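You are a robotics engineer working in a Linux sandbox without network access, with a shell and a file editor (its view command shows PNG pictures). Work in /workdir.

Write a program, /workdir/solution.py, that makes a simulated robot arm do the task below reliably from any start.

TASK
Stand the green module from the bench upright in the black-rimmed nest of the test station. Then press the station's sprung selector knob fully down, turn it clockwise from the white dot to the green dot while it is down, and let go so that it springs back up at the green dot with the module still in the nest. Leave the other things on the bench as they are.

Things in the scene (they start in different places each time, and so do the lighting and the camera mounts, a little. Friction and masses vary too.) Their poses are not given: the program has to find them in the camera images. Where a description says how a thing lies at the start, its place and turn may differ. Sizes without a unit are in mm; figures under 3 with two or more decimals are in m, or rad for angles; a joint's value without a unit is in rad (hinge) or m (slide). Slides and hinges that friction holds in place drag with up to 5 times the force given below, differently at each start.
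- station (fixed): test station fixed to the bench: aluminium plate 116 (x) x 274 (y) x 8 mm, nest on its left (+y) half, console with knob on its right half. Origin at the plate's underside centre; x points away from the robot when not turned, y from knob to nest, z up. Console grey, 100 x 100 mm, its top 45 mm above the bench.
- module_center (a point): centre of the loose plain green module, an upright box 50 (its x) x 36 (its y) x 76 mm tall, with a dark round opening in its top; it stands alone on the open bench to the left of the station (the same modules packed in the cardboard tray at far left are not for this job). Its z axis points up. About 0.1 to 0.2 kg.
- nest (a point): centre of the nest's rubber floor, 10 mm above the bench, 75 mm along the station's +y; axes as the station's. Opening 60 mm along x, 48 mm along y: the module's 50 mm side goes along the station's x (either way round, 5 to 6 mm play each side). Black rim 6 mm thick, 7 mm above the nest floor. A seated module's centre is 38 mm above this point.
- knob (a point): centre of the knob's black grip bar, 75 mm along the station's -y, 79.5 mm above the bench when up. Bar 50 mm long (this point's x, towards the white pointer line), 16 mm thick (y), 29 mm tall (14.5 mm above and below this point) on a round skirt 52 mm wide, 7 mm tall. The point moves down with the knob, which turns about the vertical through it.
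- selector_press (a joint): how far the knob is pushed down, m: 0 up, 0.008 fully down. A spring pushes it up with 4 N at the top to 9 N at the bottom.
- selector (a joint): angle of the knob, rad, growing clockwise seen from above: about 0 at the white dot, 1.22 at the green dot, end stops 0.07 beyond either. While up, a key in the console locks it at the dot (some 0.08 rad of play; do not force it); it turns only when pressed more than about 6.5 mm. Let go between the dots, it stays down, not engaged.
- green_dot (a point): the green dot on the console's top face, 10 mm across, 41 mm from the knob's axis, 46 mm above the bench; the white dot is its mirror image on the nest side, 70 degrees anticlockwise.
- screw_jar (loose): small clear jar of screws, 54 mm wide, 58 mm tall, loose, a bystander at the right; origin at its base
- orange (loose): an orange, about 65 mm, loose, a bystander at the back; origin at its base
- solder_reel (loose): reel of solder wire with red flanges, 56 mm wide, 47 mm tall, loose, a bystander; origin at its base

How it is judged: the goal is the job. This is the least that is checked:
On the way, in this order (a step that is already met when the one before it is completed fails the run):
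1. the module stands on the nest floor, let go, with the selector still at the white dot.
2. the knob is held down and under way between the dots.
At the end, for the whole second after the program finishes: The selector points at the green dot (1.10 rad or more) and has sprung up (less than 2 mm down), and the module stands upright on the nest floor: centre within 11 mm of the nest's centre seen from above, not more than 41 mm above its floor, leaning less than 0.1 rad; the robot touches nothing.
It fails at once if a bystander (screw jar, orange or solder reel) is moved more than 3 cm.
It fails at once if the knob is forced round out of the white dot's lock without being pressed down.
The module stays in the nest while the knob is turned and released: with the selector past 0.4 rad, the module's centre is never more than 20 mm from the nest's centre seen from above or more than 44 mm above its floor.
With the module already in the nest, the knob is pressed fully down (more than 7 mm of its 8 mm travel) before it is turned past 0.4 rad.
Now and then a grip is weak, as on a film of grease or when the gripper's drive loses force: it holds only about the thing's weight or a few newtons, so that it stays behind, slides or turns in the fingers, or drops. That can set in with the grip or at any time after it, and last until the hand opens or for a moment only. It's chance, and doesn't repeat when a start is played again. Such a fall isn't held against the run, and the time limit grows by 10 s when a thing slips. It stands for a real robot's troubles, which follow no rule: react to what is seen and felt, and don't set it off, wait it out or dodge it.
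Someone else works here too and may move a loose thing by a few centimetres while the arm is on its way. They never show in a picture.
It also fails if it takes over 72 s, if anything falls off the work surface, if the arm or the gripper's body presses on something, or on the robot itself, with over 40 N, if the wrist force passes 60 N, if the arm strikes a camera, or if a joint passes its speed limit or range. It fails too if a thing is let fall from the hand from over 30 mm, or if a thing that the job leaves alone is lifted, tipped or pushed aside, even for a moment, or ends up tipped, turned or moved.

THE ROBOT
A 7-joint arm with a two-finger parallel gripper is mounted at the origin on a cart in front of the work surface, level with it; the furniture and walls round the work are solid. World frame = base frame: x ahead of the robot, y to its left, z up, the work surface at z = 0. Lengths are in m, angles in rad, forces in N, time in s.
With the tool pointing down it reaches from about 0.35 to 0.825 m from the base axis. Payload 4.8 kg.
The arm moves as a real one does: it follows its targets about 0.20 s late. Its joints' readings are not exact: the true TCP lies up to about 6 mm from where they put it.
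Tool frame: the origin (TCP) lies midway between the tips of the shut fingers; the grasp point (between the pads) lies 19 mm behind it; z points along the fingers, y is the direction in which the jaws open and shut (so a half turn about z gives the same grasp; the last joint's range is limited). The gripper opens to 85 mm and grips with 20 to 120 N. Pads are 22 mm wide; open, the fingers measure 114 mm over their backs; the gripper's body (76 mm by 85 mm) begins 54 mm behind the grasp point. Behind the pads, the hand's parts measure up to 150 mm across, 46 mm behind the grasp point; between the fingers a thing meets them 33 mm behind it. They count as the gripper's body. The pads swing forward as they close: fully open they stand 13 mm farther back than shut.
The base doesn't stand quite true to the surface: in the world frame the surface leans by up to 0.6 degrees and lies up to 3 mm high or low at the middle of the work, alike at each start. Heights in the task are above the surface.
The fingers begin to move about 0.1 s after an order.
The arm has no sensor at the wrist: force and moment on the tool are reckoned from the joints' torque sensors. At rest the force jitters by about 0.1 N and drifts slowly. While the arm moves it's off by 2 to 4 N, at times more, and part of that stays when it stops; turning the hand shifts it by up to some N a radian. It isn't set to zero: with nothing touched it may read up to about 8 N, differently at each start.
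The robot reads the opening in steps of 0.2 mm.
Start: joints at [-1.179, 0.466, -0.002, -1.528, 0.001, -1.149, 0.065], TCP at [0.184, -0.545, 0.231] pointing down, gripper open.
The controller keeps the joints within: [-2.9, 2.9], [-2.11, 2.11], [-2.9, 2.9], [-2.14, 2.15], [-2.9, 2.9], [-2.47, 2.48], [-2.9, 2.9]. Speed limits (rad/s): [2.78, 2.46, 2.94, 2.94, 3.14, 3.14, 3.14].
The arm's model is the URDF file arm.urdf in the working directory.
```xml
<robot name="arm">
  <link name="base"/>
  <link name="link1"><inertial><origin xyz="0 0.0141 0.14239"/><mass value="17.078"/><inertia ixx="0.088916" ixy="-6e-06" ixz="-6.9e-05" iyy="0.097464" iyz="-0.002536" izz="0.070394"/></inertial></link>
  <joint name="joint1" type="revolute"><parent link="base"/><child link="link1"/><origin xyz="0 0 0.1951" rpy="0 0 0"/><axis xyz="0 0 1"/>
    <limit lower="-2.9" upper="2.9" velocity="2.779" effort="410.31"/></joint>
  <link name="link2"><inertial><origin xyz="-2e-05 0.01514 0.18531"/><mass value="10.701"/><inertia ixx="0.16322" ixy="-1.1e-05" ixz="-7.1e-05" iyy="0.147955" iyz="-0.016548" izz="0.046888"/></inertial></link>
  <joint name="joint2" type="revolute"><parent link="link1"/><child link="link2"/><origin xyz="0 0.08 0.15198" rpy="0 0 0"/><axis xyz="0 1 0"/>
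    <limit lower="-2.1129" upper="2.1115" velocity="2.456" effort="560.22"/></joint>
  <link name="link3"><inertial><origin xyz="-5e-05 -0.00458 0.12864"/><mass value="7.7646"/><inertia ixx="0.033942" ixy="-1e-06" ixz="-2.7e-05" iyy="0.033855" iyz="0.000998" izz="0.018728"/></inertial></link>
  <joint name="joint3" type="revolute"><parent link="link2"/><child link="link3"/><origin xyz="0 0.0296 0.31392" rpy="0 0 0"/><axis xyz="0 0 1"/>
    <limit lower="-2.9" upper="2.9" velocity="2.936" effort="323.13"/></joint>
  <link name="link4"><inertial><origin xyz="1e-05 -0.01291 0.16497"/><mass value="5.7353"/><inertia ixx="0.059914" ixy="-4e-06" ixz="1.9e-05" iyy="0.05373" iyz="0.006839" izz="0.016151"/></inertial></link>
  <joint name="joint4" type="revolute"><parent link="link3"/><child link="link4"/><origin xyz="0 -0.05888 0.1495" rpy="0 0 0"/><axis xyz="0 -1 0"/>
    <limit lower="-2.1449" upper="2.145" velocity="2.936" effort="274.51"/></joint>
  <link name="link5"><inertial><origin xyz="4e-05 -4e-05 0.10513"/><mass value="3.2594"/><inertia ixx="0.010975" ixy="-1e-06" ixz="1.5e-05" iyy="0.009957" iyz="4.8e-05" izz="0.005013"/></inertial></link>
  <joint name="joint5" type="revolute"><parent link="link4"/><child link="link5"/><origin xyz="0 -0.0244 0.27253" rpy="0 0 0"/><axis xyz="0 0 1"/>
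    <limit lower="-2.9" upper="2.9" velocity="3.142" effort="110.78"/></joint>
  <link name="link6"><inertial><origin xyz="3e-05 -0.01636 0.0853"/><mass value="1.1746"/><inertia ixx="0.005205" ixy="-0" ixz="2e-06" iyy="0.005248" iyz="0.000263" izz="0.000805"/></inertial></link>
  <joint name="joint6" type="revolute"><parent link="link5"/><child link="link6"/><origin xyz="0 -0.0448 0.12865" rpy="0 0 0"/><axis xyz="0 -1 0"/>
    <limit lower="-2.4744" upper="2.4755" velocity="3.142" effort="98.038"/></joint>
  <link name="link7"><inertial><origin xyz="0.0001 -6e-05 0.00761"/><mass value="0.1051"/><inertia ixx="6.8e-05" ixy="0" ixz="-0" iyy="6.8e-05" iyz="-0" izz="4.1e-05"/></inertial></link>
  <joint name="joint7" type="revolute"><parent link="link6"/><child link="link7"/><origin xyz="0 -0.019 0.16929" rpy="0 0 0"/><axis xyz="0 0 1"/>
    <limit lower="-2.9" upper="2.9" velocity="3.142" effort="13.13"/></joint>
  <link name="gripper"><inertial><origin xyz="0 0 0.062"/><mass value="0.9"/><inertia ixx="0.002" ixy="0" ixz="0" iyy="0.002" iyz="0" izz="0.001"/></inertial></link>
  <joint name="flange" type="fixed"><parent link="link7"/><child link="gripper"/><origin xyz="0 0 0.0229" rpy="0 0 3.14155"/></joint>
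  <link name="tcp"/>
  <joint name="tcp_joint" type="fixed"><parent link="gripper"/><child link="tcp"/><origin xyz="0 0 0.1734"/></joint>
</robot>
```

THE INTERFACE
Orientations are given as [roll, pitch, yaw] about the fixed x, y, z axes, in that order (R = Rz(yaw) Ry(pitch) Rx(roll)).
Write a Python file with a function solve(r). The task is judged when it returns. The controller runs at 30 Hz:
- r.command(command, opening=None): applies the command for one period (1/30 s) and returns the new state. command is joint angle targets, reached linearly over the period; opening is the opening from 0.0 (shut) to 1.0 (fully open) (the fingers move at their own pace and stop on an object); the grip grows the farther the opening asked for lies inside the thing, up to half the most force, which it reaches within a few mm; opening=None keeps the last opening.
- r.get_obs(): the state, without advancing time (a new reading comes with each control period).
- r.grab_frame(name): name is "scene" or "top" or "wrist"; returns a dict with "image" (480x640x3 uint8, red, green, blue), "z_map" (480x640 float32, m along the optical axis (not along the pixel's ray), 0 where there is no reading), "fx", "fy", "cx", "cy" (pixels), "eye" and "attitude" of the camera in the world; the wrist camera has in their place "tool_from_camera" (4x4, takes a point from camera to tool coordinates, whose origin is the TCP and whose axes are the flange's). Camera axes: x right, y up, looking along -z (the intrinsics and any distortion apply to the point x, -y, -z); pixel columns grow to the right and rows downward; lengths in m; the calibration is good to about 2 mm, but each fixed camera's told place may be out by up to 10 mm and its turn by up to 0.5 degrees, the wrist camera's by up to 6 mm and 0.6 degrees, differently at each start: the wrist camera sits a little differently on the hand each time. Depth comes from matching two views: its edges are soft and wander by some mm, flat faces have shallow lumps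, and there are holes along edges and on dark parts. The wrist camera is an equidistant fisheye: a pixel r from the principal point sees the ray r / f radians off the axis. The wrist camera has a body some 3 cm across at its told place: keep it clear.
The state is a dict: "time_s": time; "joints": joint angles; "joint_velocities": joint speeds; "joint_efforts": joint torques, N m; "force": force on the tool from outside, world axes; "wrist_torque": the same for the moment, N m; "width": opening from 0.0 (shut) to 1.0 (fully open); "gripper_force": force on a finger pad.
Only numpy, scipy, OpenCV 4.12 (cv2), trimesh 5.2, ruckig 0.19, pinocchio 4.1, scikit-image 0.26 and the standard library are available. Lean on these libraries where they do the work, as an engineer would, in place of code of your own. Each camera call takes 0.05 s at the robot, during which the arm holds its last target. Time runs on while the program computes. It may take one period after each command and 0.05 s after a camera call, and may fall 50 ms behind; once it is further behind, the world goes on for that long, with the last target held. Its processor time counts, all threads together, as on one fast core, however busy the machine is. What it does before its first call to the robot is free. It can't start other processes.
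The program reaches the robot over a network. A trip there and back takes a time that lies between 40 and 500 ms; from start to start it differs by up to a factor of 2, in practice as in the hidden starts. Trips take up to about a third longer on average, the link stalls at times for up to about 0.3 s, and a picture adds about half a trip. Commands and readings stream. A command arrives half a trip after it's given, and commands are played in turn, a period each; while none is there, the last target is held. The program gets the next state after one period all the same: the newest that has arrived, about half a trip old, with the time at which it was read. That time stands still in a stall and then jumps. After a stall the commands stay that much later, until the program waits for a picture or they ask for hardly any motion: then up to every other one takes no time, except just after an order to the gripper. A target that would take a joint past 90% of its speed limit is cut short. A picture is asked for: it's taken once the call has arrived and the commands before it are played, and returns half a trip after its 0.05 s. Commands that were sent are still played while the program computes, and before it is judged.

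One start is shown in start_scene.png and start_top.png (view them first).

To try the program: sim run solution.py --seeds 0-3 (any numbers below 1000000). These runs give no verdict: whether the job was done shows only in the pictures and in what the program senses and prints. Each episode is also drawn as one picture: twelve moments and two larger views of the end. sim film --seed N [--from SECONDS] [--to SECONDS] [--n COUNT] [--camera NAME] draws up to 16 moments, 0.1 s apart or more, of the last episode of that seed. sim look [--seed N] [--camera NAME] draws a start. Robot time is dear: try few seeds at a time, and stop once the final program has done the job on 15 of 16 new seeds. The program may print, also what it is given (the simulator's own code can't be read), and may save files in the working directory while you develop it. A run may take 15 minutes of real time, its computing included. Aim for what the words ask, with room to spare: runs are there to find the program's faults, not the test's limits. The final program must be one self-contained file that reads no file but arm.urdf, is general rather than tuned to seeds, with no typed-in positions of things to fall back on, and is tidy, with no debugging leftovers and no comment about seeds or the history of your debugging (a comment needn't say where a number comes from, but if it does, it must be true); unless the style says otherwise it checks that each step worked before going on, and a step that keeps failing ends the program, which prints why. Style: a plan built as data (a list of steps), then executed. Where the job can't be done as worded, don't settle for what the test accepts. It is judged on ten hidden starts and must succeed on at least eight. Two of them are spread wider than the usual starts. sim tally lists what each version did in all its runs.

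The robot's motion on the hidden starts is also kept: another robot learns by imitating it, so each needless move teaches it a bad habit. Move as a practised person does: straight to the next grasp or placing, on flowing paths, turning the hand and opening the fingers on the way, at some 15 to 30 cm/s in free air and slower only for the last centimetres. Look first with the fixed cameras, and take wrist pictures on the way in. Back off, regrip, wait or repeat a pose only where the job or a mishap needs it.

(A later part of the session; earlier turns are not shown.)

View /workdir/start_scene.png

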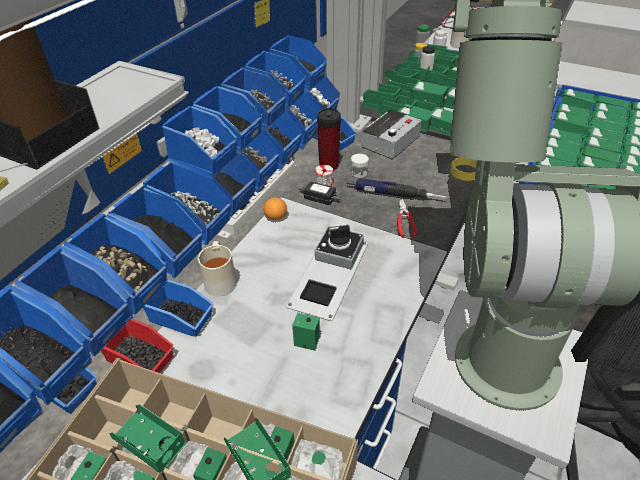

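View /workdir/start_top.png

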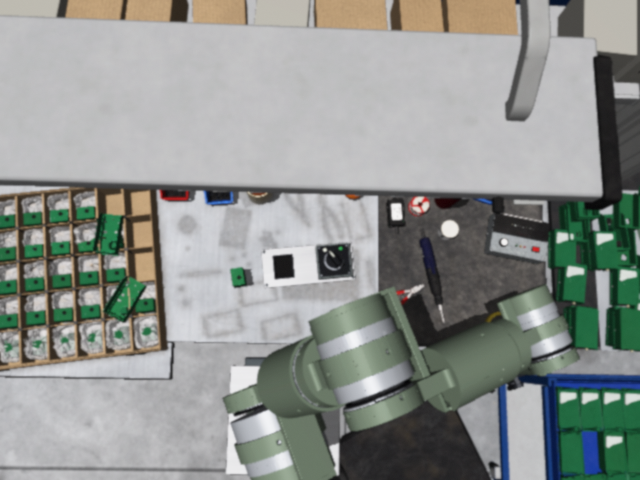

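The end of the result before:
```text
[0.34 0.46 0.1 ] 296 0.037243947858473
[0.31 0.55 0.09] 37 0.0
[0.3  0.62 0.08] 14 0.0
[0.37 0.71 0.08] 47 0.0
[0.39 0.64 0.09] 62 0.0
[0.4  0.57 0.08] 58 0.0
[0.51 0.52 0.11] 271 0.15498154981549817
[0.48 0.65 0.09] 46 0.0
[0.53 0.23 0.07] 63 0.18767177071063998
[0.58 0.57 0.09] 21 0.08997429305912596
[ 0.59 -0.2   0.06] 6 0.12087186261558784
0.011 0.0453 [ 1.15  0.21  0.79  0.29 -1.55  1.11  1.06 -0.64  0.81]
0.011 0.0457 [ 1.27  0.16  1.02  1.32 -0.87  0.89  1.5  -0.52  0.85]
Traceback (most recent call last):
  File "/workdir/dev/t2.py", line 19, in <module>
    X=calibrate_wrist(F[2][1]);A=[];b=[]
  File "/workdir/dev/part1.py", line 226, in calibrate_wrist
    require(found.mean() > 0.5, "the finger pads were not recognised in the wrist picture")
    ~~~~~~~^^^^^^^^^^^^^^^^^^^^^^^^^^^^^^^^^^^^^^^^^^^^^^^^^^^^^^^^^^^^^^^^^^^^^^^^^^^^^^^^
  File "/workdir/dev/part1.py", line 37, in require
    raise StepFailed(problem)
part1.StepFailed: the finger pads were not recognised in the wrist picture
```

```bash
cd /workdir; python - <<'E'
s=open('dev/part1.py').read()
s=s.replace("if np.mean(heights[around] < 0.015) > 0.3:","if np.mean(heights[around & (heights < 0.13)] < 0.015) > 0.3:")
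open('dev/part1.py','w').write(s)
s=open('dev/t2.py').read()
s=s.replace("for hw,bk in product((.011,.0105,.010,.0095),(.0453,.0457,.0461)):","part1.require=lambda *a:0\nfor hw,bk,fc in product((.011,.0105,.010,.0095),(.0447,.0451,.0455),(.0425,)):").replace("0.0425 * side, bk","fc * side, bk")
s=s.replace("    print(hw,bk,np.array(out))","    print(hw,bk,np.array(out),np.array([x.mean() for x in np.split((ms[:28]+ms[28:])/2,[4,8,12,16,20,24])]))")
open('dev/t2.py','w').write(s)
E
OMP_NUM_THREADS=1 python dev/t2.py | tail -12
```

```text
0.011 0.0447 [-0.    0.65  1.06  0.7  -1.2   1.13  0.24 -0.69  1.04] [ 1.83  1.49 -1.65 -1.25  0.14  0.16 -0.01]
0.011 0.0451 [ 1.11  0.21  0.77  0.2  -1.49  1.16  0.85 -0.64  0.91] [ 0.78  0.48 -2.26 -1.35  0.28  0.29  0.03]
0.011 0.0455 [ 1.48  0.26  0.87  1.21 -0.88  0.83  1.23 -0.62  0.78] [ 0.06 -0.26 -2.3  -1.56 -0.1   0.   -0.05]
0.0105 0.0447 [-0.28  0.34  0.55  1.97 -0.74  1.94 -0.34 -0.58  0.64] [ 1.78  1.59 -0.11  0.24 -0.04 -0.02 -0.1 ]
0.0105 0.0451 [ 0.03  0.05  0.46  0.36 -0.91  0.61  0.25 -0.62  0.55] [ 0.74  0.58 -1.   -0.49  0.03  0.15 -0.08]
0.0105 0.0455 [ 0.67  0.15  0.62  0.62 -0.92  0.7   0.65 -0.65  0.62] [-0.04 -0.16 -1.54 -1.12 -0.17 -0.19 -0.12]
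0.01 0.0447 [-0.31  0.29  0.53  0.23 -0.85  0.65 -0.04 -0.71  0.62] [ 0.3   0.23 -0.03  0.14  1.52  1.68 -0.09]
0.01 0.0451 [-0.27  0.35  0.2   0.06 -0.87  0.34 -0.04 -0.7   0.34] [ 0.36  0.28  0.    0.14  0.48  0.68 -0.04]
0.01 0.0455 [-0.23 -0.03  0.3   0.35 -0.8   0.22  0.2  -0.63  0.27] [ 0.02 -0.05 -0.25 -0.1   0.04 -0.02  0.07]
0.0095 0.0447 [-0.59  0.13  0.85 -0.74 -1.13  1.09 -0.89 -0.25  1.01] [ 0.88  0.84  1.45  1.5   0.96  1.05 -0.03]
0.0095 0.0451 [-0.35  0.14  0.5  -0.41 -0.75  0.66 -0.58 -0.58  0.66] [ 0.34  0.34  1.39  1.42  0.45  0.56 -0.05]
0.0095 0.0455 [ 0.06  0.3   0.41 -0.08 -0.79  0.45 -0.23 -0.5   0.41] [-0.2  -0.23  0.91  0.95  0.08 -0.01 -0.03]
```

```bash
cd /workdir; python - <<'E'
s=open('dev/part1.py').read()
a=s.index("        face, backing, tip = ");b=s.index("    return np.concatenate(edges)",a)
s=s[:a]+'''        edge, face, backing, tip = 0.010, 0.0425 * side, 0.0454 * side, -0.013
        edges += [line_edge([0.008, face, tip], [-0.007, face, tip], [0, -side, 0], 8),
                  line_edge([-edge, face, -0.019], [-edge, face, -0.036], [0, -side, 0], 8),
                  line_edge([edge, backing, -0.016], [edge, backing, -0.046], [0, side, 0], 8),
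                  line_edge([edge, 0.0435 * side, tip], [edge, 0.045 * side, tip], [1, 0, 0], 4)]
'''+s[b:]
open('dev/part1.py','w').write(s)
E
cat > dev/part2.py <<'E'

# ---------------------------------------------------------------- arm

FAST, CARRY, NEAR, GENTLE = 0.28, 0.18, 0.10, 0.03     # speeds of the hand
TURN_RATE = 1.5


def hand_pose(position, yaw, pitch=0.0):
    """A pose of the hand; at zero pitch it points straight down."""
    return np.r_[position, yaw, pitch]


def hand_frame(pose):
    return pin.SE3(pin.rpy.rpyToMatrix(np.pi, pose[4], pose[3]), pose[:3]).homogeneous


def raised(pose, height):
    return pose + [0, 0, height, 0, 0]


def at_height(pose, height):
    return raised(pose, height - pose[2])


class Arm:
    """Streams hand poses to the robot and reads its sensors."""

    MOVING_JOINTS = [0, 1, 3, 4, 5, 6]      # joint 3 stays put, which keeps the elbow up

    def __init__(self, robot):
        self.model = pin.buildModelFromUrdf("arm.urdf")
        self.data = self.model.createData()
        self.tcp = self.model.getFrameId("tcp")
        self.robot = robot
        self.state = robot.get_obs()
        self.joints = np.array(self.state["joints"])
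        self.pose = hand_pose(self.tool[:3, 3], yaw_of(self.tool))

    @property
    def tool(self):
        return self.forward(np.array(self.state["joints"]))

    @property
    def width(self):
        return self.state["width"] * MAX_OPENING

    @property
    def force(self):
        return np.array(self.state["force"])

    def forward(self, joints):
        pin.framesForwardKinematics(self.model, self.data, joints)
        return self.data.oMf[self.tcp].homogeneous

    def inverse(self, pose):
        goal, joints = hand_frame(pose), self.joints.copy()
        for _ in range(20):
            tool = self.forward(joints)
            error = np.r_[goal[:3, 3] - tool[:3, 3], pin.log3(goal[:3, :3] @ tool[:3, :3].T)]
            if abs(error).max() < 1e-6 and (abs(joints) < self.model.upperPositionLimit - 0.02).all():
                return joints
            jacobian = pin.computeFrameJacobian(self.model, self.data, joints, self.tcp,
                                                pin.LOCAL_WORLD_ALIGNED)
            joints[self.MOVING_JOINTS] += np.linalg.solve(jacobian[:, self.MOVING_JOINTS], error)
        raise StepFailed("the path leaves the arm's reach")

    def command(self, pose, opening=None):
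        self.joints, self.pose = self.inverse(pose), pose
        self.state = self.robot.command(self.joints, None if opening is None else opening / MAX_OPENING)

    def path(self, legs, blend=0.5, turn_rate=TURN_RATE):
        """A pose per period through (pose, speed) legs, with ends and corners smoothed."""
        poses = [self.pose]
        for goal, speed in legs:
            change = goal - poses[-1]
            duration = max(np.linalg.norm(change[:3]) / speed, abs(change[3:]).max() / turn_rate)
            poses.extend(np.linspace(poses[-1], goal, int(duration / DT) + 2)[1:])
        half = int(blend / DT / 2)
        window = np.hanning(2 * half + 3)[1:-1]
        padded = np.pad(poses, ((half, half), (0, 0)), "edge")
        return ndimage.convolve1d(padded, window / window.sum(), axis=0, mode="nearest")[1:]

    def move(self, legs, opening=None, stop=lambda: False):
        """Follow the legs; False if `stop` cut the move short."""
        for pose in self.path(legs):
            self.command(pose, opening)
            if stop():
                return False
        return True

    def wait(self, done, timeout, opening=None):
        for _ in range(round(timeout / DT)):
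            self.command(self.pose, opening)
            if done():
                return True
        return False

    def settle(self, tolerance=0.001):
        def arrived():
            return abs(self.state["joints"] - self.joints).max() < tolerance
        self.wait(arrived, 0.8)

    def picture(self, camera):
        frame = self.robot.grab_frame(camera)
        self.state = self.robot.get_obs()
        return frame


def hand_clearance(pose, opening, obstacles):
    """Sideways room between the hand, coming down to `pose`, and obstacle points."""
    local = to_local(hand_frame(pose), obstacles)
    x, y, z = local[local[:, 2] < 0.008].T
    behind_tips = [0.015, 0.025, 0.04, 0.06, 0.07]
    half_width = np.interp(-z, behind_tips, [0.011, 0.011, 0.014, 0.02, 0.04])
    half_span = np.interp(-z, behind_tips, [0.008, 0.015, 0.02, 0.038, 0.038]) + opening / 2
    room = np.maximum(abs(x) - half_width, abs(y) - half_span)
    return np.sort(room)[4] if len(room) > 4 else np.inf


# ---------------------------------------------------------------- the job

HOVER = 0.125           # height of the fingertips for a wrist picture
GRASP_DEPTH = 0.032     # how far below the module's top the fingertips go
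FINGER_ROOM = 0.018     # how much wider than a thing the fingers are as they pass it
CARRY_HEIGHT = 0.034    # of the module's underside above the bench

Grasp = namedtuple("Grasp", "pose width")


class Job:
    """What is known of the scene, and the actions that the plan is made of."""

    def __init__(self, robot):
        self.arm = Arm(robot)
        self.mount = None       # wrist camera in the tool frame
        self.station = None     # the station's pose
        self.grasp = None       # how to take the module
        self.target = None      # where the hand goes next, as the last wrist picture shows
        self.free_force = None  # force reading with nothing touched

    def fixed_view(self, camera):
        frame = self.arm.picture(camera)
        attitude = pin.rpy.rpyToMatrix(np.array(frame["attitude"], float))
        return View(frame, pin.SE3(attitude, np.array(frame["eye"], float)).homogeneous)

    def wrist_view(self):
        self.arm.settle(0.02)
        frame = self.arm.picture("wrist")
        if self.mount is None:
            self.mount = calibrate_wrist(frame)
        return View(frame, self.arm.tool @ self.mount)

    def update_station(self, view, reach):
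        station, support = fit_station(view, self.station, reach, 0)
        require(support >= 16, "the station was not recognised in the wrist picture")
        self.station = station

    def nest_yaw(self, grasp):
        """The hand's nearest yaw that lines the grasped module up with the nest."""
        aligned = yaw_of(self.station) + (np.pi / 2 if grasp.width > MODULE[1] else 0)
        return grasp.pose[3] + wrap(aligned - grasp.pose[3], np.pi)

    def choose_grasp(self, view, top):
        """Of the four grasps from above, one with room for the hand and little turning."""
        distance = np.linalg.norm(view.points[:, :2] - top[:2, 3], axis=1)
        obstacles = view.points[(distance < 0.13) & (view.points[:, 2] < top[2, 3] + 0.035)
                                & ~grow(view.green, 5)[view.pixels]]
        ahead = yaw_of(self.station)
        grasps = [Grasp(hand_pose(apply(top, -GRASP_DEPTH * UP),
                                  ahead + wrap(yaw_of(top) + quarter * np.pi / 2 - ahead)),
                        MODULE[1 - quarter % 2]) for quarter in range(4)]

        def cost(grasp):
            yaws = [self.arm.pose[3], grasp.pose[3], self.nest_yaw(grasp), ahead + DOT_ANGLE]
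            turning = abs(np.diff(yaws)) @ [2.0 if view.fisheye else 0.3, 1.0, 1.0]
            room = hand_clearance(grasp.pose, grasp.width + FINGER_ROOM, obstacles)
            return turning + 3 * (grasp.width > MODULE[1]) + 1500 * max(0.0, 0.008 - room)

        bearing = np.arctan2(top[1, 3], top[0, 3])
        self.grasp = min((grasp for grasp in grasps if abs(grasp.pose[3] - bearing) < 2.6), key=cost)

    def survey(self):
        for camera in ("scene", "top"):
            view = self.fixed_view(camera)
            try:
                if self.station is None:
                    self.station = find_station(view)
                module = find_module(view, apply(self.station, NEST))
                return self.choose_grasp(view, module @ transform(MODULE[2] / 2 * UP))
            except StepFailed as error:
                problem = error
        raise problem

    def reach_for_module(self):
        arm = self.arm
        hover = at_height(self.grasp.pose, HOVER)
        # The straight line is bowed outwards if it passes too close to the arm's base.
        line = np.linspace(arm.pose, hover, 7)
        radius = np.hypot(line[:, 0], line[:, 1])
        bow = max(0.0, 0.41 - radius.min()) * np.sin(np.linspace(0, np.pi, len(line)))
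        line[:, :2] *= (1 + bow / radius)[:, None]
        arm.move([(pose, FAST) for pose in line[1:]], MAX_OPENING)
        view = self.wrist_view()
        top, size = measure_module(view, hover, 0.11)
        require(abs(size - MODULE[:2]).max() < 0.008, "the module is not seen standing upright")
        self.choose_grasp(view, top)

    def grasp_module(self):
        arm, (pose, width) = self.arm, self.grasp
        free = arm.force
        clear = arm.move([(raised(pose, GRASP_DEPTH + 0.02), NEAR), (pose, NEAR)], width + FINGER_ROOM,
                         stop=lambda: np.linalg.norm(arm.force - free) > 15)
        require(clear, "the hand met something on the way down")
        arm.wait(lambda: arm.state["gripper_force"] > 25, 1.2, width - 0.012)
        require(abs(arm.width - width) < 0.004, "the fingers did not close on the module")

    def module_lost(self):
        return self.arm.width < self.grasp.width - 0.005

    def carry_module(self):
        arm = self.arm
        height = CARRY_HEIGHT + MODULE[2] - GRASP_DEPTH
        hover = at_height(hand_pose(apply(self.station, NEST), self.nest_yaw(self.grasp)), height)
        held = arm.move([(at_height(arm.pose, height), NEAR), (hover, CARRY)], stop=self.module_lost)
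        require(held, "the module slipped out of the fingers")
        view = self.wrist_view()
        require(not self.module_lost(), "the module slipped out of the fingers")
        self.update_station(view, 0.026)
        top, _ = measure_module(view, hover, 0.06)
        foot = to_local(arm.tool, apply(top, -MODULE[2] * UP))
        self.target = hand_pose(apply(self.station, NEST), self.nest_yaw(self.grasp))
        self.target[:3] -= hand_frame(self.target)[:3, :3] @ foot
        print("foot", foot, _, top[:3, 2])

    def seat_module(self):
        arm = self.arm
        free = arm.force
        arm.move([(raised(self.target, 0.012), NEAR / 2), (self.target, GENTLE)],
                 stop=lambda: arm.force[2] - free[2] > 8)
        arm.settle()
        require(arm.tool[2, 3] < self.target[2] + 0.003, "the module did not go down into the nest")
        opening = self.grasp.width + FINGER_ROOM
        require(arm.wait(lambda: arm.width > self.grasp.width + 0.004, 1.5, opening), "the fingers did not open")

    def knob_pose(self):
        return hand_pose(apply(self.station, SKIRT), yaw_of(self.station) + DOT_ANGLE)

    def reach_for_knob(self):
        arm = self.arm
        arm.move([(at_height(arm.pose, HOVER - 0.012), CARRY), (at_height(self.knob_pose(), HOVER), CARRY)])
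        view = self.wrist_view()
        self.update_station(view, 0.008)
        top, size = measure_module(view, apply(self.station, NEST), 0.1)
        print("seated", to_local(self.station, top[:3, 3]) - NEST, size, top[:3, 2], measure_knob(view, self.station))

    def press_knob(self):
        arm = self.arm
        grip = raised(self.knob_pose(), 0.001)
        arm.move([(raised(grip, 0.04), NEAR), (raised(grip, 0.008), NEAR), (grip, GENTLE)], BAR_THICKNESS + 0.012)
        arm.settle()
        self.free_force = arm.force
        arm.wait(lambda: arm.state["gripper_force"] > 10, 1.2, BAR_THICKNESS - 0.003)
        arm.move([(raised(grip, -0.008), GENTLE), (raised(grip, -0.014), 0.003)],
                 stop=lambda: arm.force[2] - self.free_force[2] > 14)

    def turn_knob(self):
        arm = self.arm
        for pose in arm.path([(arm.pose - [0, 0, 0, 2 * DOT_ANGLE + 0.01, 0], NEAR)], turn_rate=0.9):
            arm.command(pose)
        arm.settle()

    def release_knob(self):
        arm = self.arm
        arm.wait(lambda: arm.width > BAR_THICKNESS + 0.003, 1.5, BAR_THICKNESS + 0.012)
        arm.move([(raised(arm.pose, 0.01), GENTLE), (at_height(arm.pose, HOVER), CARRY)])
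        view = self.wrist_view()
        self.update_station(view, 0.008)
        print("knob", measure_knob(view, self.station))


def solve(r):
    job = Job(r)
    for f in (Job.survey, Job.reach_for_module, Job.grasp_module, Job.carry_module, Job.seat_module, Job.reach_for_knob, Job.press_knob, Job.turn_knob, Job.release_knob):
        f(job)
        print(f.__name__, job.arm.state["time_s"])
E
cat dev/part1.py dev/part2.py > solution.py
cat > dev/tail.py <<'E'

_solve = solve
def solve(r):
    import pickle
    np.set_printoptions(precision=4, suppress=True, linewidth=200)
    L = {'cmd': [], 'pic': []}
    class R:
        def get_obs(s): return r.get_obs()
        def command(s, q, o=None):
            st = r.command(q, o); L['cmd'].append((np.array(q), o, st)); return st
        def grab_frame(s, n):
            f = r.grab_frame(n); L['pic'].append((n, f, r.get_obs())); return f
    try: _solve(R())
    finally:
        name = 'dev/log/%d.pkl' % abs(int(L['pic'][0][1]['eye'][0] * 1e7)); print('LOG', name); pickle.dump(L, open(name, 'wb'))
E
cat > dev/run.sh <<'E'
cd /workdir; mkdir -p dev/log; cat ${2:-solution.py} dev/tail.py > dev/logged.py; sim run dev/logged.py --seeds $1 > dev/out.txt
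awk '/^seed [0-9]+:/{s=$2+0} /LOG/{system("mv " $2 " dev/log/s" s ".pkl")}' dev/out.txt; grep -v -e LOG -e 'printed:' dev/out.txt | sed 's/peaks ([^)]*)//'
E
cat > dev/trace.py <<'E'
import sys,pickle,numpy as np,pinocchio as pin
np.set_printoptions(precision=1,suppress=True,linewidth=200,floatmode='fixed',sign=' ')
m=pin.buildModelFromUrdf('arm.urdf');d=m.createData()
def fk(q):
    pin.framesForwardKinematics(m,d,q);T=d.oMf[m.getFrameId('tcp')].homogeneous;return np.r_[T[:3,3]*1e3,np.degrees(np.arctan2(T[1,0],T[0,0]))]
L=pickle.load(open('dev/log/s%s.pkl'%sys.argv[1],'rb'));a,b,k=map(float,sys.argv[2:5]);op=1
for i,(q,o,s) in enumerate(L['cmd']):
    op=op if o is None else o
    if a<=s['time_s']<=b and i%k==0: print('%.2f'%s['time_s'],fk(q)[2:],fk(s['joints']),'F',s['force'],'Mz %.2f op %.1f w %.1f g %.1f'%(s['wrist_torque'][2],op*85,s['width']*85,s['gripper_force']))
E
cat > dev/pics.py <<'E'
import sys,pickle,numpy as np,cv2
I=[f['image'][...,::-1] for s in sys.argv[1:] for n,f,o in pickle.load(open('dev/log/s%s.pkl'%s,'rb'))['pic'] if n=='wrist']
I=[cv2.resize(i,(480,360),interpolation=cv2.INTER_AREA) for i in I];I+=[0*I[0]]*(-len(I)%4)
cv2.imwrite('dev/a.png',np.vstack([np.hstack(I[i:i+4]) for i in range(0,len(I),4)]))
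E
bash dev/run.sh 0-1; python dev/trace.py 0 4 30 3; python dev/pics.py 0 1
```

View /workdir/dev/a.png

```text
seed 0: stopped at 15.55 s: the force at the wrist passed 60 N (15.55 s, 0.18 s of it while the program computed)
  : {'wrist_N': 61.87, 'joint_speed': 0.32}
    survey 0.1583
    reach_for_module 3.9167
    grasp_module 5.7
    foot [-0.0008  0.      0.0456] [0.0497 0.0351] [-0.0138  0.003   0.9999]
    carry_module 8.125
    seat_module 10.5333
    seated [ 0.0015 -0.0016  0.0753] [0.0485 0.0346] [-0.0125 -0.0206  0.9997] (np.float64(0.01712302538221666), np.float64(-0.00015894674041973256))
    reach_for_knob 12.625
    press_knob 15.4917
seed 1: stopped at 10.98 s: the force at the wrist passed 60 N (10.98 s, 0.21 s of it while the program computed)
  : {'wrist_N': 60.24, 'joint_speed': 0.47}
    survey 0.25
    reach_for_module 4.4833
    grasp_module 7.1083
    foot [0.0002 0.0007 0.0447] [0.0497 0.0358] [-0.0095 -0.0077  0.9999]
    carry_module 9.4083
seed 0 drawn, picture: /workdir/pics/film_9_0.png
seed 1 drawn, picture: /workdir/pics/film_9_1.png
2 run
4.00 [ 125.0   40.0] [ 472.8  145.1  125.9   39.8] F [-6.4 -4.7 -2.9] Mz 0.37 op 54.0 w 84.9 g 0.0
4.11 [ 124.4   40.2] [ 473.2  145.4  126.2   39.9] F [-6.0 -4.3 -3.0] Mz 0.35 op 54.0 w 84.9 g 0.0
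4.20 [ 121.8   41.3] [ 473.4  146.0  126.4   39.9] F [-5.8 -3.8 -3.2] Mz 0.34 op 54.0 w 83.6 g 0.0
4.31 [ 116.2   43.6] [ 473.3  146.4  125.9   40.1] F [-4.9 -4.4 -4.0] Mz 0.30 op 54.0 w 69.4 g 0.0
4.40 [ 108.6   46.8] [ 473.1  146.6  124.7   40.5] F [-6.2 -4.8 -4.5] Mz 0.36 op 54.0 w 56.4 g 0.0
4.51 [ 100.2   49.7] [ 473.1  146.8  121.8   41.9] F [-5.8 -5.8 -1.9] Mz 0.34 op 54.0 w 54.0 g 0.0
4.60 [ 91.4  51.6] [ 475.8  148.1  117.2   44.0] F [-5.8 -4.9 -2.0] Mz 0.36 op 54.0 w 54.0 g 0.0
4.71 [ 82.0  52.4] [ 479.1  149.7  109.2   46.9] F [-4.8 -4.6 -0.7] Mz 0.31 op 54.0 w 54.0 g 0.0
4.80 [ 72.3  52.5] [ 481.7  150.9  101.1   49.2] F [-6.0 -4.8 -3.2] Mz 0.38 op 54.0 w 54.0 g 0.0
4.90 [ 62.5  52.5] [ 483.9  152.0   91.6   51.0] F [-5.7 -5.1 -3.4] Mz 0.36 op 54.0 w 54.0 g 0.0
5.00 [ 53.5  52.5] [ 486.9  153.2   82.6   51.9] F [-6.4 -5.7 -3.9] Mz 0.41 op 54.0 w 54.0 g 0.0
5.10 [ 46.8  52.5] [ 490.4  154.6   74.4   52.3] F [-6.0 -5.8 -2.3] Mz 0.40 op 54.0 w 54.0 g 0.0
5.21 [ 43.7  52.5] [ 491.8  155.2   65.0   52.4] F [-6.3 -6.5 -1.2] Mz 0.44 op 54.0 w 54.0 g 0.0
5.31 [ 43.0  52.5] [ 489.5  154.3   55.6   52.5] F [-3.2 -5.1 -4.1] Mz 0.27 op 54.0 w 54.0 g 0.0
5.41 [ 43.0  52.5] [ 487.3  153.4   48.0   52.5] F [-4.6 -5.2 -2.4] Mz 0.33 op 24.0 w 54.0 g 0.0
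5.50 [ 43.0  52.5] [ 486.7  153.1   44.1   52.5] F [-4.6 -6.0 -3.3] Mz 0.35 op 24.0 w 54.0 g 0.0
5.61 [ 43.0  52.5] [ 487.1  153.3   43.0   52.5] F [-4.9 -5.9 -2.8] Mz 0.37 op 24.0 w 48.2 g 0.0
5.70 [ 43.0  52.5] [ 487.4  153.4   43.1   52.5] F [-13.0  -8.1  44.9] Mz 0.17 op 24.0 w 35.4 g 55.8
5.81 [ 43.3  52.5] [ 487.5  153.4   43.1   52.5] F [-10.5  -7.2  42.8] Mz 0.24 op 24.0 w 35.3 g 58.0
5.90 [ 45.4  52.5] [ 487.4  153.4   43.1   52.5] F [-10.5  -7.3  43.0] Mz 0.24 op 24.0 w 35.3 g 58.0
6.01 [ 50.7  52.5] [ 487.4  153.4   43.1   52.5] F [-10.5  -7.3  42.9] Mz 0.24 op 24.0 w 35.3 g 58.0
6.10 [ 59.0  52.5] [ 487.5  153.4   43.1   52.5] F [-10.4  -7.3  42.0] Mz 0.25 op 24.0 w 35.3 g 58.0
6.20 [ 67.8  52.0] [ 487.6  153.5   43.6   52.5] F [-3.7 -6.1 -5.3] Mz 0.32 op 24.0 w 35.1 g 59.1
6.31 [ 74.3  50.0] [ 485.4  152.7   46.7   52.5] F [-4.3 -4.6 -6.0] Mz 0.30 op 24.0 w 35.1 g 59.1
6.40 [ 77.3  45.8] [ 483.1  151.7   53.1   52.5] F [-3.9 -5.7 -5.3] Mz 0.31 op 24.0 w 35.1 g 59.1
6.51 [ 78.0  40.1] [ 482.6  151.4   63.8   52.0] F [-6.4 -5.0 -4.9] Mz 0.37 op 24.0 w 35.1 g 59.1
6.60 [ 78.0  33.9] [ 487.2  149.1   73.0   50.1] F [-5.3 -4.9 -4.3] Mz 0.36 op 24.0 w 35.1 g 59.1
6.71 [ 78.0  27.7] [ 494.5  139.2   79.2   45.9] F [-3.9 -2.3 -5.1] Mz 0.23 op 24.0 w 35.1 g 59.1
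6.81 [ 78.0  21.5] [ 500.4  125.1   81.1   40.6] F [-6.9 -3.2 -5.9] Mz 0.35 op 24.0 w 35.1 g 59.1
6.90 [ 78.0  15.3] [ 506.8  110.7   82.6   35.2] F [-5.5 -3.6 -1.4] Mz 0.29 op 24.0 w 35.1 g 59.1
7.01 [ 78.0   9.1] [ 514.5   93.3   83.3   28.6] F [-5.6 -3.6 -6.7] Mz 0.30 op 24.0 w 35.1 g 59.1
7.10 [ 78.0   2.8] [ 520.7   78.4   83.2   22.9] F [-6.4 -0.8 -4.4] Mz 0.32 op 24.0 w 35.1 g 59.1
7.20 [78.0 -3.4] [ 527.4   62.2   82.9   16.7] F [-4.2  0.8 -5.7] Mz 0.20 op 24.0 w 35.1 g 59.1
7.31 [78.0 -9.5] [ 534.8   44.6   82.8   10.0] F [-4.9 -2.7 -5.9] Mz 0.22 op 24.0 w 35.1 g 59.1
7.41 [ 78.0 -14.9] [ 541.7   28.4   82.8    3.8] F [-4.5 -0.9 -5.7] Mz 0.19 op 24.0 w 35.1 g 59.1
7.51 [ 78.0 -18.4] [548.6  12.3  82.9  -2.4] F [-3.8  2.2 -4.5] Mz 0.21 op 24.0 w 35.1 g 59.1
7.61 [ 78.0 -19.7] [555.3  -3.5  82.9  -8.3] F [-4.2  0.9 -5.2] Mz 0.20 op 24.0 w 35.1 g 59.1
7.71 [ 78.0 -19.9] [561.2 -17.2  82.7 -13.4] F [-3.4  1.1 -6.4] Mz 0.18 op 24.0 w 35.1 g 59.1
7.81 [ 78.0 -19.9] [565.2 -26.8  82.3 -16.8] F [-2.7  0.5 -5.1] Mz 0.15 op 24.0 w 35.1 g 59.1
7.91 [ 78.0 -19.9] [566.9 -31.5  81.8 -18.6] F [-1.9  1.2 -4.5] Mz 0.14 op 24.0 w 35.1 g 59.1
8.22 [ 77.9 -19.9] [567.1 -34.3  78.9 -19.7] F [-3.2  1.3 -3.8] Mz 0.16 op 24.0 w 35.1 g 59.2
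8.32 [ 77.2 -19.9] [567.0 -34.8  78.3 -19.8] F [-3.6  0.6 -3.0] Mz 0.16 op 24.0 w 35.1 g 59.2
8.43 [ 75.5 -19.8] [567.0 -35.1  78.1 -19.8] F [-3.8  0.7 -3.2] Mz 0.17 op 24.0 w 35.1 g 59.2
8.53 [ 72.8 -19.7] [567.3 -35.2  78.0 -19.9] F [-3.4  1.1 -3.4] Mz 0.16 op 24.0 w 35.1 g 59.2
8.62 [ 69.7 -19.6] [568.3 -35.2  77.6 -19.9] F [-4.1  0.2 -4.0] Mz 0.16 op 24.0 w 35.1 g 59.2
8.73 [ 66.7 -19.5] [570.6 -35.2  76.1 -19.9] F [-3.5  0.8 -3.9] Mz 0.15 op 24.0 w 35.1 g 59.2
8.82 [ 63.8 -19.4] [573.2 -35.2  73.5 -19.9] F [-3.9  1.4 -4.6] Mz 0.18 op 24.0 w 35.1 g 59.2
8.93 [ 61.0 -19.4] [576.1 -35.2  69.4 -19.8] F [-4.2  0.6 -4.3] Mz 0.19 op 24.0 w 35.1 g 59.2
9.03 [ 58.2 -19.4] [577.6 -35.2  65.8 -19.7] F [-5.4 -1.1 -4.6] Mz 0.19 op 24.0 w 35.1 g 59.2
9.13 [ 55.8 -19.4] [578.7 -35.2  62.3 -19.7] F [-5.1 -0.3 -4.5] Mz 0.19 op 24.0 w 35.1 g 59.2
9.23 [ 54.3 -19.4] [580.2 -34.5  60.1 -19.6] F [-4.9 -0.2 -3.7] Mz 0.18 op 24.0 w 35.1 g 59.2
9.32 [ 53.7 -19.4] [581.5 -33.7  58.6 -19.5] F [-4.0  0.5 -3.0] Mz 0.17 op 24.0 w 35.1 g 59.2
9.43 [ 53.6 -19.4] [582.6 -33.1  57.0 -19.4] F [-4.4  0.3 -4.5] Mz 0.19 op 24.0 w 35.1 g 59.2
9.53 [ 53.6 -19.4] [583.0 -32.8  55.6 -19.4] F [-2.8 -0.2 -5.0] Mz 0.11 op 24.0 w 35.1 g 59.2
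9.62 [ 53.6 -19.4] [583.1 -32.7  54.6 -19.4] F [-3.5 -0.3 -4.6] Mz 0.14 op 24.0 w 35.1 g 59.2
9.73 [ 53.6 -19.4] [583.2 -32.4  54.2 -19.4] F [-3.8 -1.4 -4.6] Mz 0.10 op 24.0 w 35.1 g 59.2
9.83 [ 53.6 -19.4] [583.3 -32.4  54.2 -19.4] F [-3.7 -1.5 -4.2] Mz 0.11 op 24.0 w 35.1 g 59.2
9.93 [ 53.6 -19.4] [583.3 -32.4  54.2 -19.4] F [-3.7 -1.6 -4.0] Mz 0.11 op 24.0 w 35.1 g 59.2
10.03 [ 53.6 -19.4] [583.3 -32.4  54.2 -19.4] F [-4.0 -1.7 -4.2] Mz 0.10 op 24.0 w 35.1 g 59.2
10.13 [ 53.6 -19.4] [583.4 -32.4  54.2 -19.4] F [-3.8 -1.6 -3.9] Mz 0.12 op 24.0 w 35.1 g 59.2
10.22 [ 53.6 -19.4] [583.4 -32.4  54.2 -19.4] F [-3.9 -1.6 -4.0] Mz 0.10 op 24.0 w 35.1 g 59.2
10.33 [ 53.6 -19.4] [583.4 -32.4  54.2 -19.4] F [-3.8 -1.6 -4.0] Mz 0.11 op 54.0 w 35.1 g 59.2
10.43 [ 53.6 -19.4] [583.4 -32.4  54.2 -19.4] F [-3.8 -1.7 -3.9] Mz 0.11 op 54.0 w 35.1 g 59.2
10.53 [ 53.6 -19.4] [583.4 -32.4  54.2 -19.4] F [-4.0 -1.5 -2.1] Mz 0.12 op 54.0 w 46.0 g 0.0
10.63 [ 54.1 -19.4] [582.6 -32.4  53.8 -19.4] F [-3.2 -1.5 -1.9] Mz 0.09 op 54.0 w 54.0 g 0.0
10.72 [ 58.0 -19.4] [581.9 -32.4  53.5 -19.4] F [-3.1 -1.2 -1.4] Mz 0.08 op 54.0 w 54.0 g 0.0
10.82 [ 68.0 -19.4] [581.8 -32.4  53.5 -19.4] F [-3.2 -1.1 -1.4] Mz 0.10 op 54.0 w 54.0 g 0.0
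10.93 [ 83.3 -19.4] [581.8 -32.4  53.5 -19.4] F [-3.2 -1.1 -1.5] Mz 0.09 op 54.0 w 54.0 g 0.0
11.03 [ 98.8 -18.8] [580.2 -32.4  54.4 -19.4] F [-3.0 -0.4 -3.3] Mz 0.12 op 54.0 w 54.0 g 0.0
11.12 [109.4 -17.1] [575.6 -32.4  60.0 -19.4] F [-4.3 -0.5 -4.8] Mz 0.16 op 54.0 w 54.0 g 0.0
11.23 [114.4 -13.9] [574.5 -32.4  75.8 -19.2] F [-4.9  0.3 -4.9] Mz 0.18 op 54.0 w 54.0 g 0.0
11.33 [116.2 -10.0] [579.2 -32.9  95.7 -18.1] F [-4.5  1.1 -4.2] Mz 0.20 op 54.0 w 54.0 g 0.0
11.43 [117.6  -6.0] [581.0 -38.6 111.2 -16.1] F [-3.2  1.8 -4.4] Mz 0.15 op 54.0 w 54.0 g 0.0
11.53 [119.0  -1.9] [581.0 -50.4 120.4 -13.2] F [-3.6  2.2 -1.4] Mz 0.20 op 54.0 w 54.0 g 0.0
11.63 [ 120.4    2.1] [578.5 -65.8 124.3  -9.6] F [-4.5  0.2 -2.0] Mz 0.22 op 54.0 w 54.0 g 0.0
11.73 [ 121.8    6.1] [571.6 -82.2 124.6  -5.8] F [-3.2 -0.8 -3.1] Mz 0.13 op 54.0 w 54.0 g 0.0
11.82 [ 123.1   10.1] [565.0 -97.3 125.0  -2.2] F [-3.7  0.2 -3.9] Mz 0.17 op 54.0 w 54.0 g 0.0
11.93 [ 124.2   13.2] [ 558.9 -113.9  126.2    1.8] F [-3.2  0.5 -2.8] Mz 0.15 op 54.0 w 54.0 g 0.0
12.03 [ 124.8   15.0] [ 553.2 -130.5  127.8    5.8] F [-5.0 -2.7 -4.3] Mz 0.21 op 54.0 w 54.0 g 0.0
12.13 [ 125.0   15.5] [ 547.5 -147.6  129.4    9.8] F [-5.1 -1.1 -3.3] Mz 0.23 op 54.0 w 54.0 g 0.0
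12.23 [ 125.0   15.6] [ 543.3 -160.4  130.6   12.6] F [-5.4 -1.4 -2.3] Mz 0.25 op 54.0 w 54.0 g 0.0
12.32 [ 125.0   15.6] [ 540.8 -168.0  131.2   14.2] F [-6.4  0.4 -2.6] Mz 0.30 op 54.0 w 54.0 g 0.0
12.66 [ 125.0   15.6] [ 533.6 -173.0  128.9   15.6] F [-3.5 -1.1 -3.0] Mz 0.17 op 28.0 w 54.0 g 0.0
12.76 [ 124.4   15.6] [ 532.9 -173.5  128.5   15.6] F [-3.6 -0.5 -2.5] Mz 0.17 op 28.0 w 54.0 g 0.0
12.86 [ 121.4   15.6] [ 532.2 -173.8  127.4   15.6] F [-3.2 -1.3 -2.6] Mz 0.14 op 28.0 w 51.5 g 0.0
12.96 [ 115.2   15.7] [ 531.3 -173.9  125.9   15.5] F [-3.4 -2.6 -2.3] Mz 0.17 op 28.0 w 37.1 g 0.0
13.06 [ 106.7   15.8] [ 530.0 -173.7  124.1   15.5] F [-2.6 -2.4 -1.7] Mz 0.14 op 28.0 w 28.1 g 0.0
13.16 [ 97.3  15.9] [ 528.9 -173.6  121.0   15.6] F [-4.0 -1.6 -1.9] Mz 0.19 op 28.0 w 27.9 g 0.0
13.25 [ 87.8  15.9] [ 529.6 -174.1  115.8   15.7] F [-5.9 -2.9 -3.3] Mz 0.28 op 28.0 w 27.9 g 0.0
13.36 [ 79.1  15.9] [ 529.3 -174.5  106.7   15.8] F [-6.6 -2.7 -1.4] Mz 0.32 op 28.0 w 27.9 g 0.0
13.45 [ 72.6  15.9] [ 528.7 -174.5   97.6   15.9] F [-7.4 -0.6 -2.0] Mz 0.36 op 28.0 w 27.9 g 0.0
13.55 [ 68.4  15.9] [ 528.3 -174.5   87.5   15.9] F [-5.5 -0.9 -3.1] Mz 0.26 op 28.0 w 27.9 g 0.0
13.66 [ 65.9  15.9] [ 528.1 -174.4   78.1   15.9] F [-5.3 -3.8 -3.7] Mz 0.27 op 28.0 w 27.9 g 0.0
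13.76 [ 64.4  15.9] [ 528.0 -174.4   71.7   15.9] F [-3.5 -2.3 -4.1] Mz 0.17 op 28.0 w 27.9 g 0.0
13.85 [ 63.8  15.9] [ 528.4 -174.5   68.2   15.9] F [-4.8 -1.7 -1.8] Mz 0.23 op 28.0 w 27.9 g 0.0
13.95 [ 63.8  15.9] [ 528.9 -174.7   66.3   15.9] F [-6.8 -1.0 -1.9] Mz 0.33 op 28.0 w 27.9 g 0.0
14.06 [ 63.8  15.9] [ 529.3 -174.8   65.5   15.9] F [-8.7 -0.2  1.5] Mz 0.29 op 28.0 w 27.9 g 1.7
14.16 [ 63.8  15.9] [ 529.4 -174.8   65.0   15.9] F [-9.3 -0.3  1.8] Mz 0.27 op 28.0 w 27.9 g 1.9
14.26 [ 63.8  15.9] [ 529.4 -174.8   64.6   15.9] F [-9.6 -0.3  2.2] Mz 0.27 op 28.0 w 27.9 g 2.0
14.36 [ 63.8  15.9] [ 529.3 -174.8   64.3   15.9] F [-9.3 -0.7  2.2] Mz 0.26 op 28.0 w 27.9 g 2.1
14.45 [ 63.8  15.9] [ 529.3 -174.8   64.0   15.9] F [-8.9 -1.3  2.5] Mz 0.26 op 13.0 w 27.9 g 2.1
14.56 [ 63.8  15.9] [ 529.3 -174.8   63.9   15.9] F [-8.7 -1.6  2.6] Mz 0.28 op 13.0 w 27.9 g 2.2
14.66 [ 63.8  15.9] [ 529.7 -174.9   63.9   15.9] F [-3.3 -7.9  2.3] Mz 0.28 op 13.0 w 17.2 g 2.5
14.76 [ 63.7  15.9] [ 529.8 -175.0   63.9   15.9] F [-5.3 -7.1  1.9] Mz 0.24 op 13.0 w 15.0 g 62.9
14.86 [ 63.4  15.9] [ 529.8 -175.0   63.9   15.9] F [-5.3 -7.1  2.0] Mz 0.24 op 13.0 w 15.0 g 62.9
14.95 [ 62.2  15.9] [ 529.8 -175.0   63.9   15.9] F [-5.3 -7.1  2.0] Mz 0.24 op 13.0 w 15.0 g 62.9
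15.05 [ 60.1  15.9] [ 529.8 -175.0   63.9   15.9] F [-5.2 -7.1  2.1] Mz 0.24 op 13.0 w 15.0 g 62.9
15.16 [ 57.9  15.9] [ 529.9 -175.0   63.8   15.9] F [-8.0 -6.7  2.0] Mz 0.24 op 13.0 w 15.0 g 62.9
15.26 [ 56.2  15.9] [ 530.1 -175.0   62.9   15.9] F [-9.9 -6.2  3.1] Mz 0.22 op 13.0 w 15.0 g 63.0
15.36 [ 55.4  15.9] [ 530.0 -175.0   61.0   15.9] F [-8.9 -7.1  3.7] Mz 0.21 op 13.0 w 15.0 g 63.3
15.46 [ 55.1  15.9] [ 530.0 -175.0   58.7   15.9] F [-7.8 -7.6  4.9] Mz 0.25 op 13.0 w 15.0 g 63.4
```

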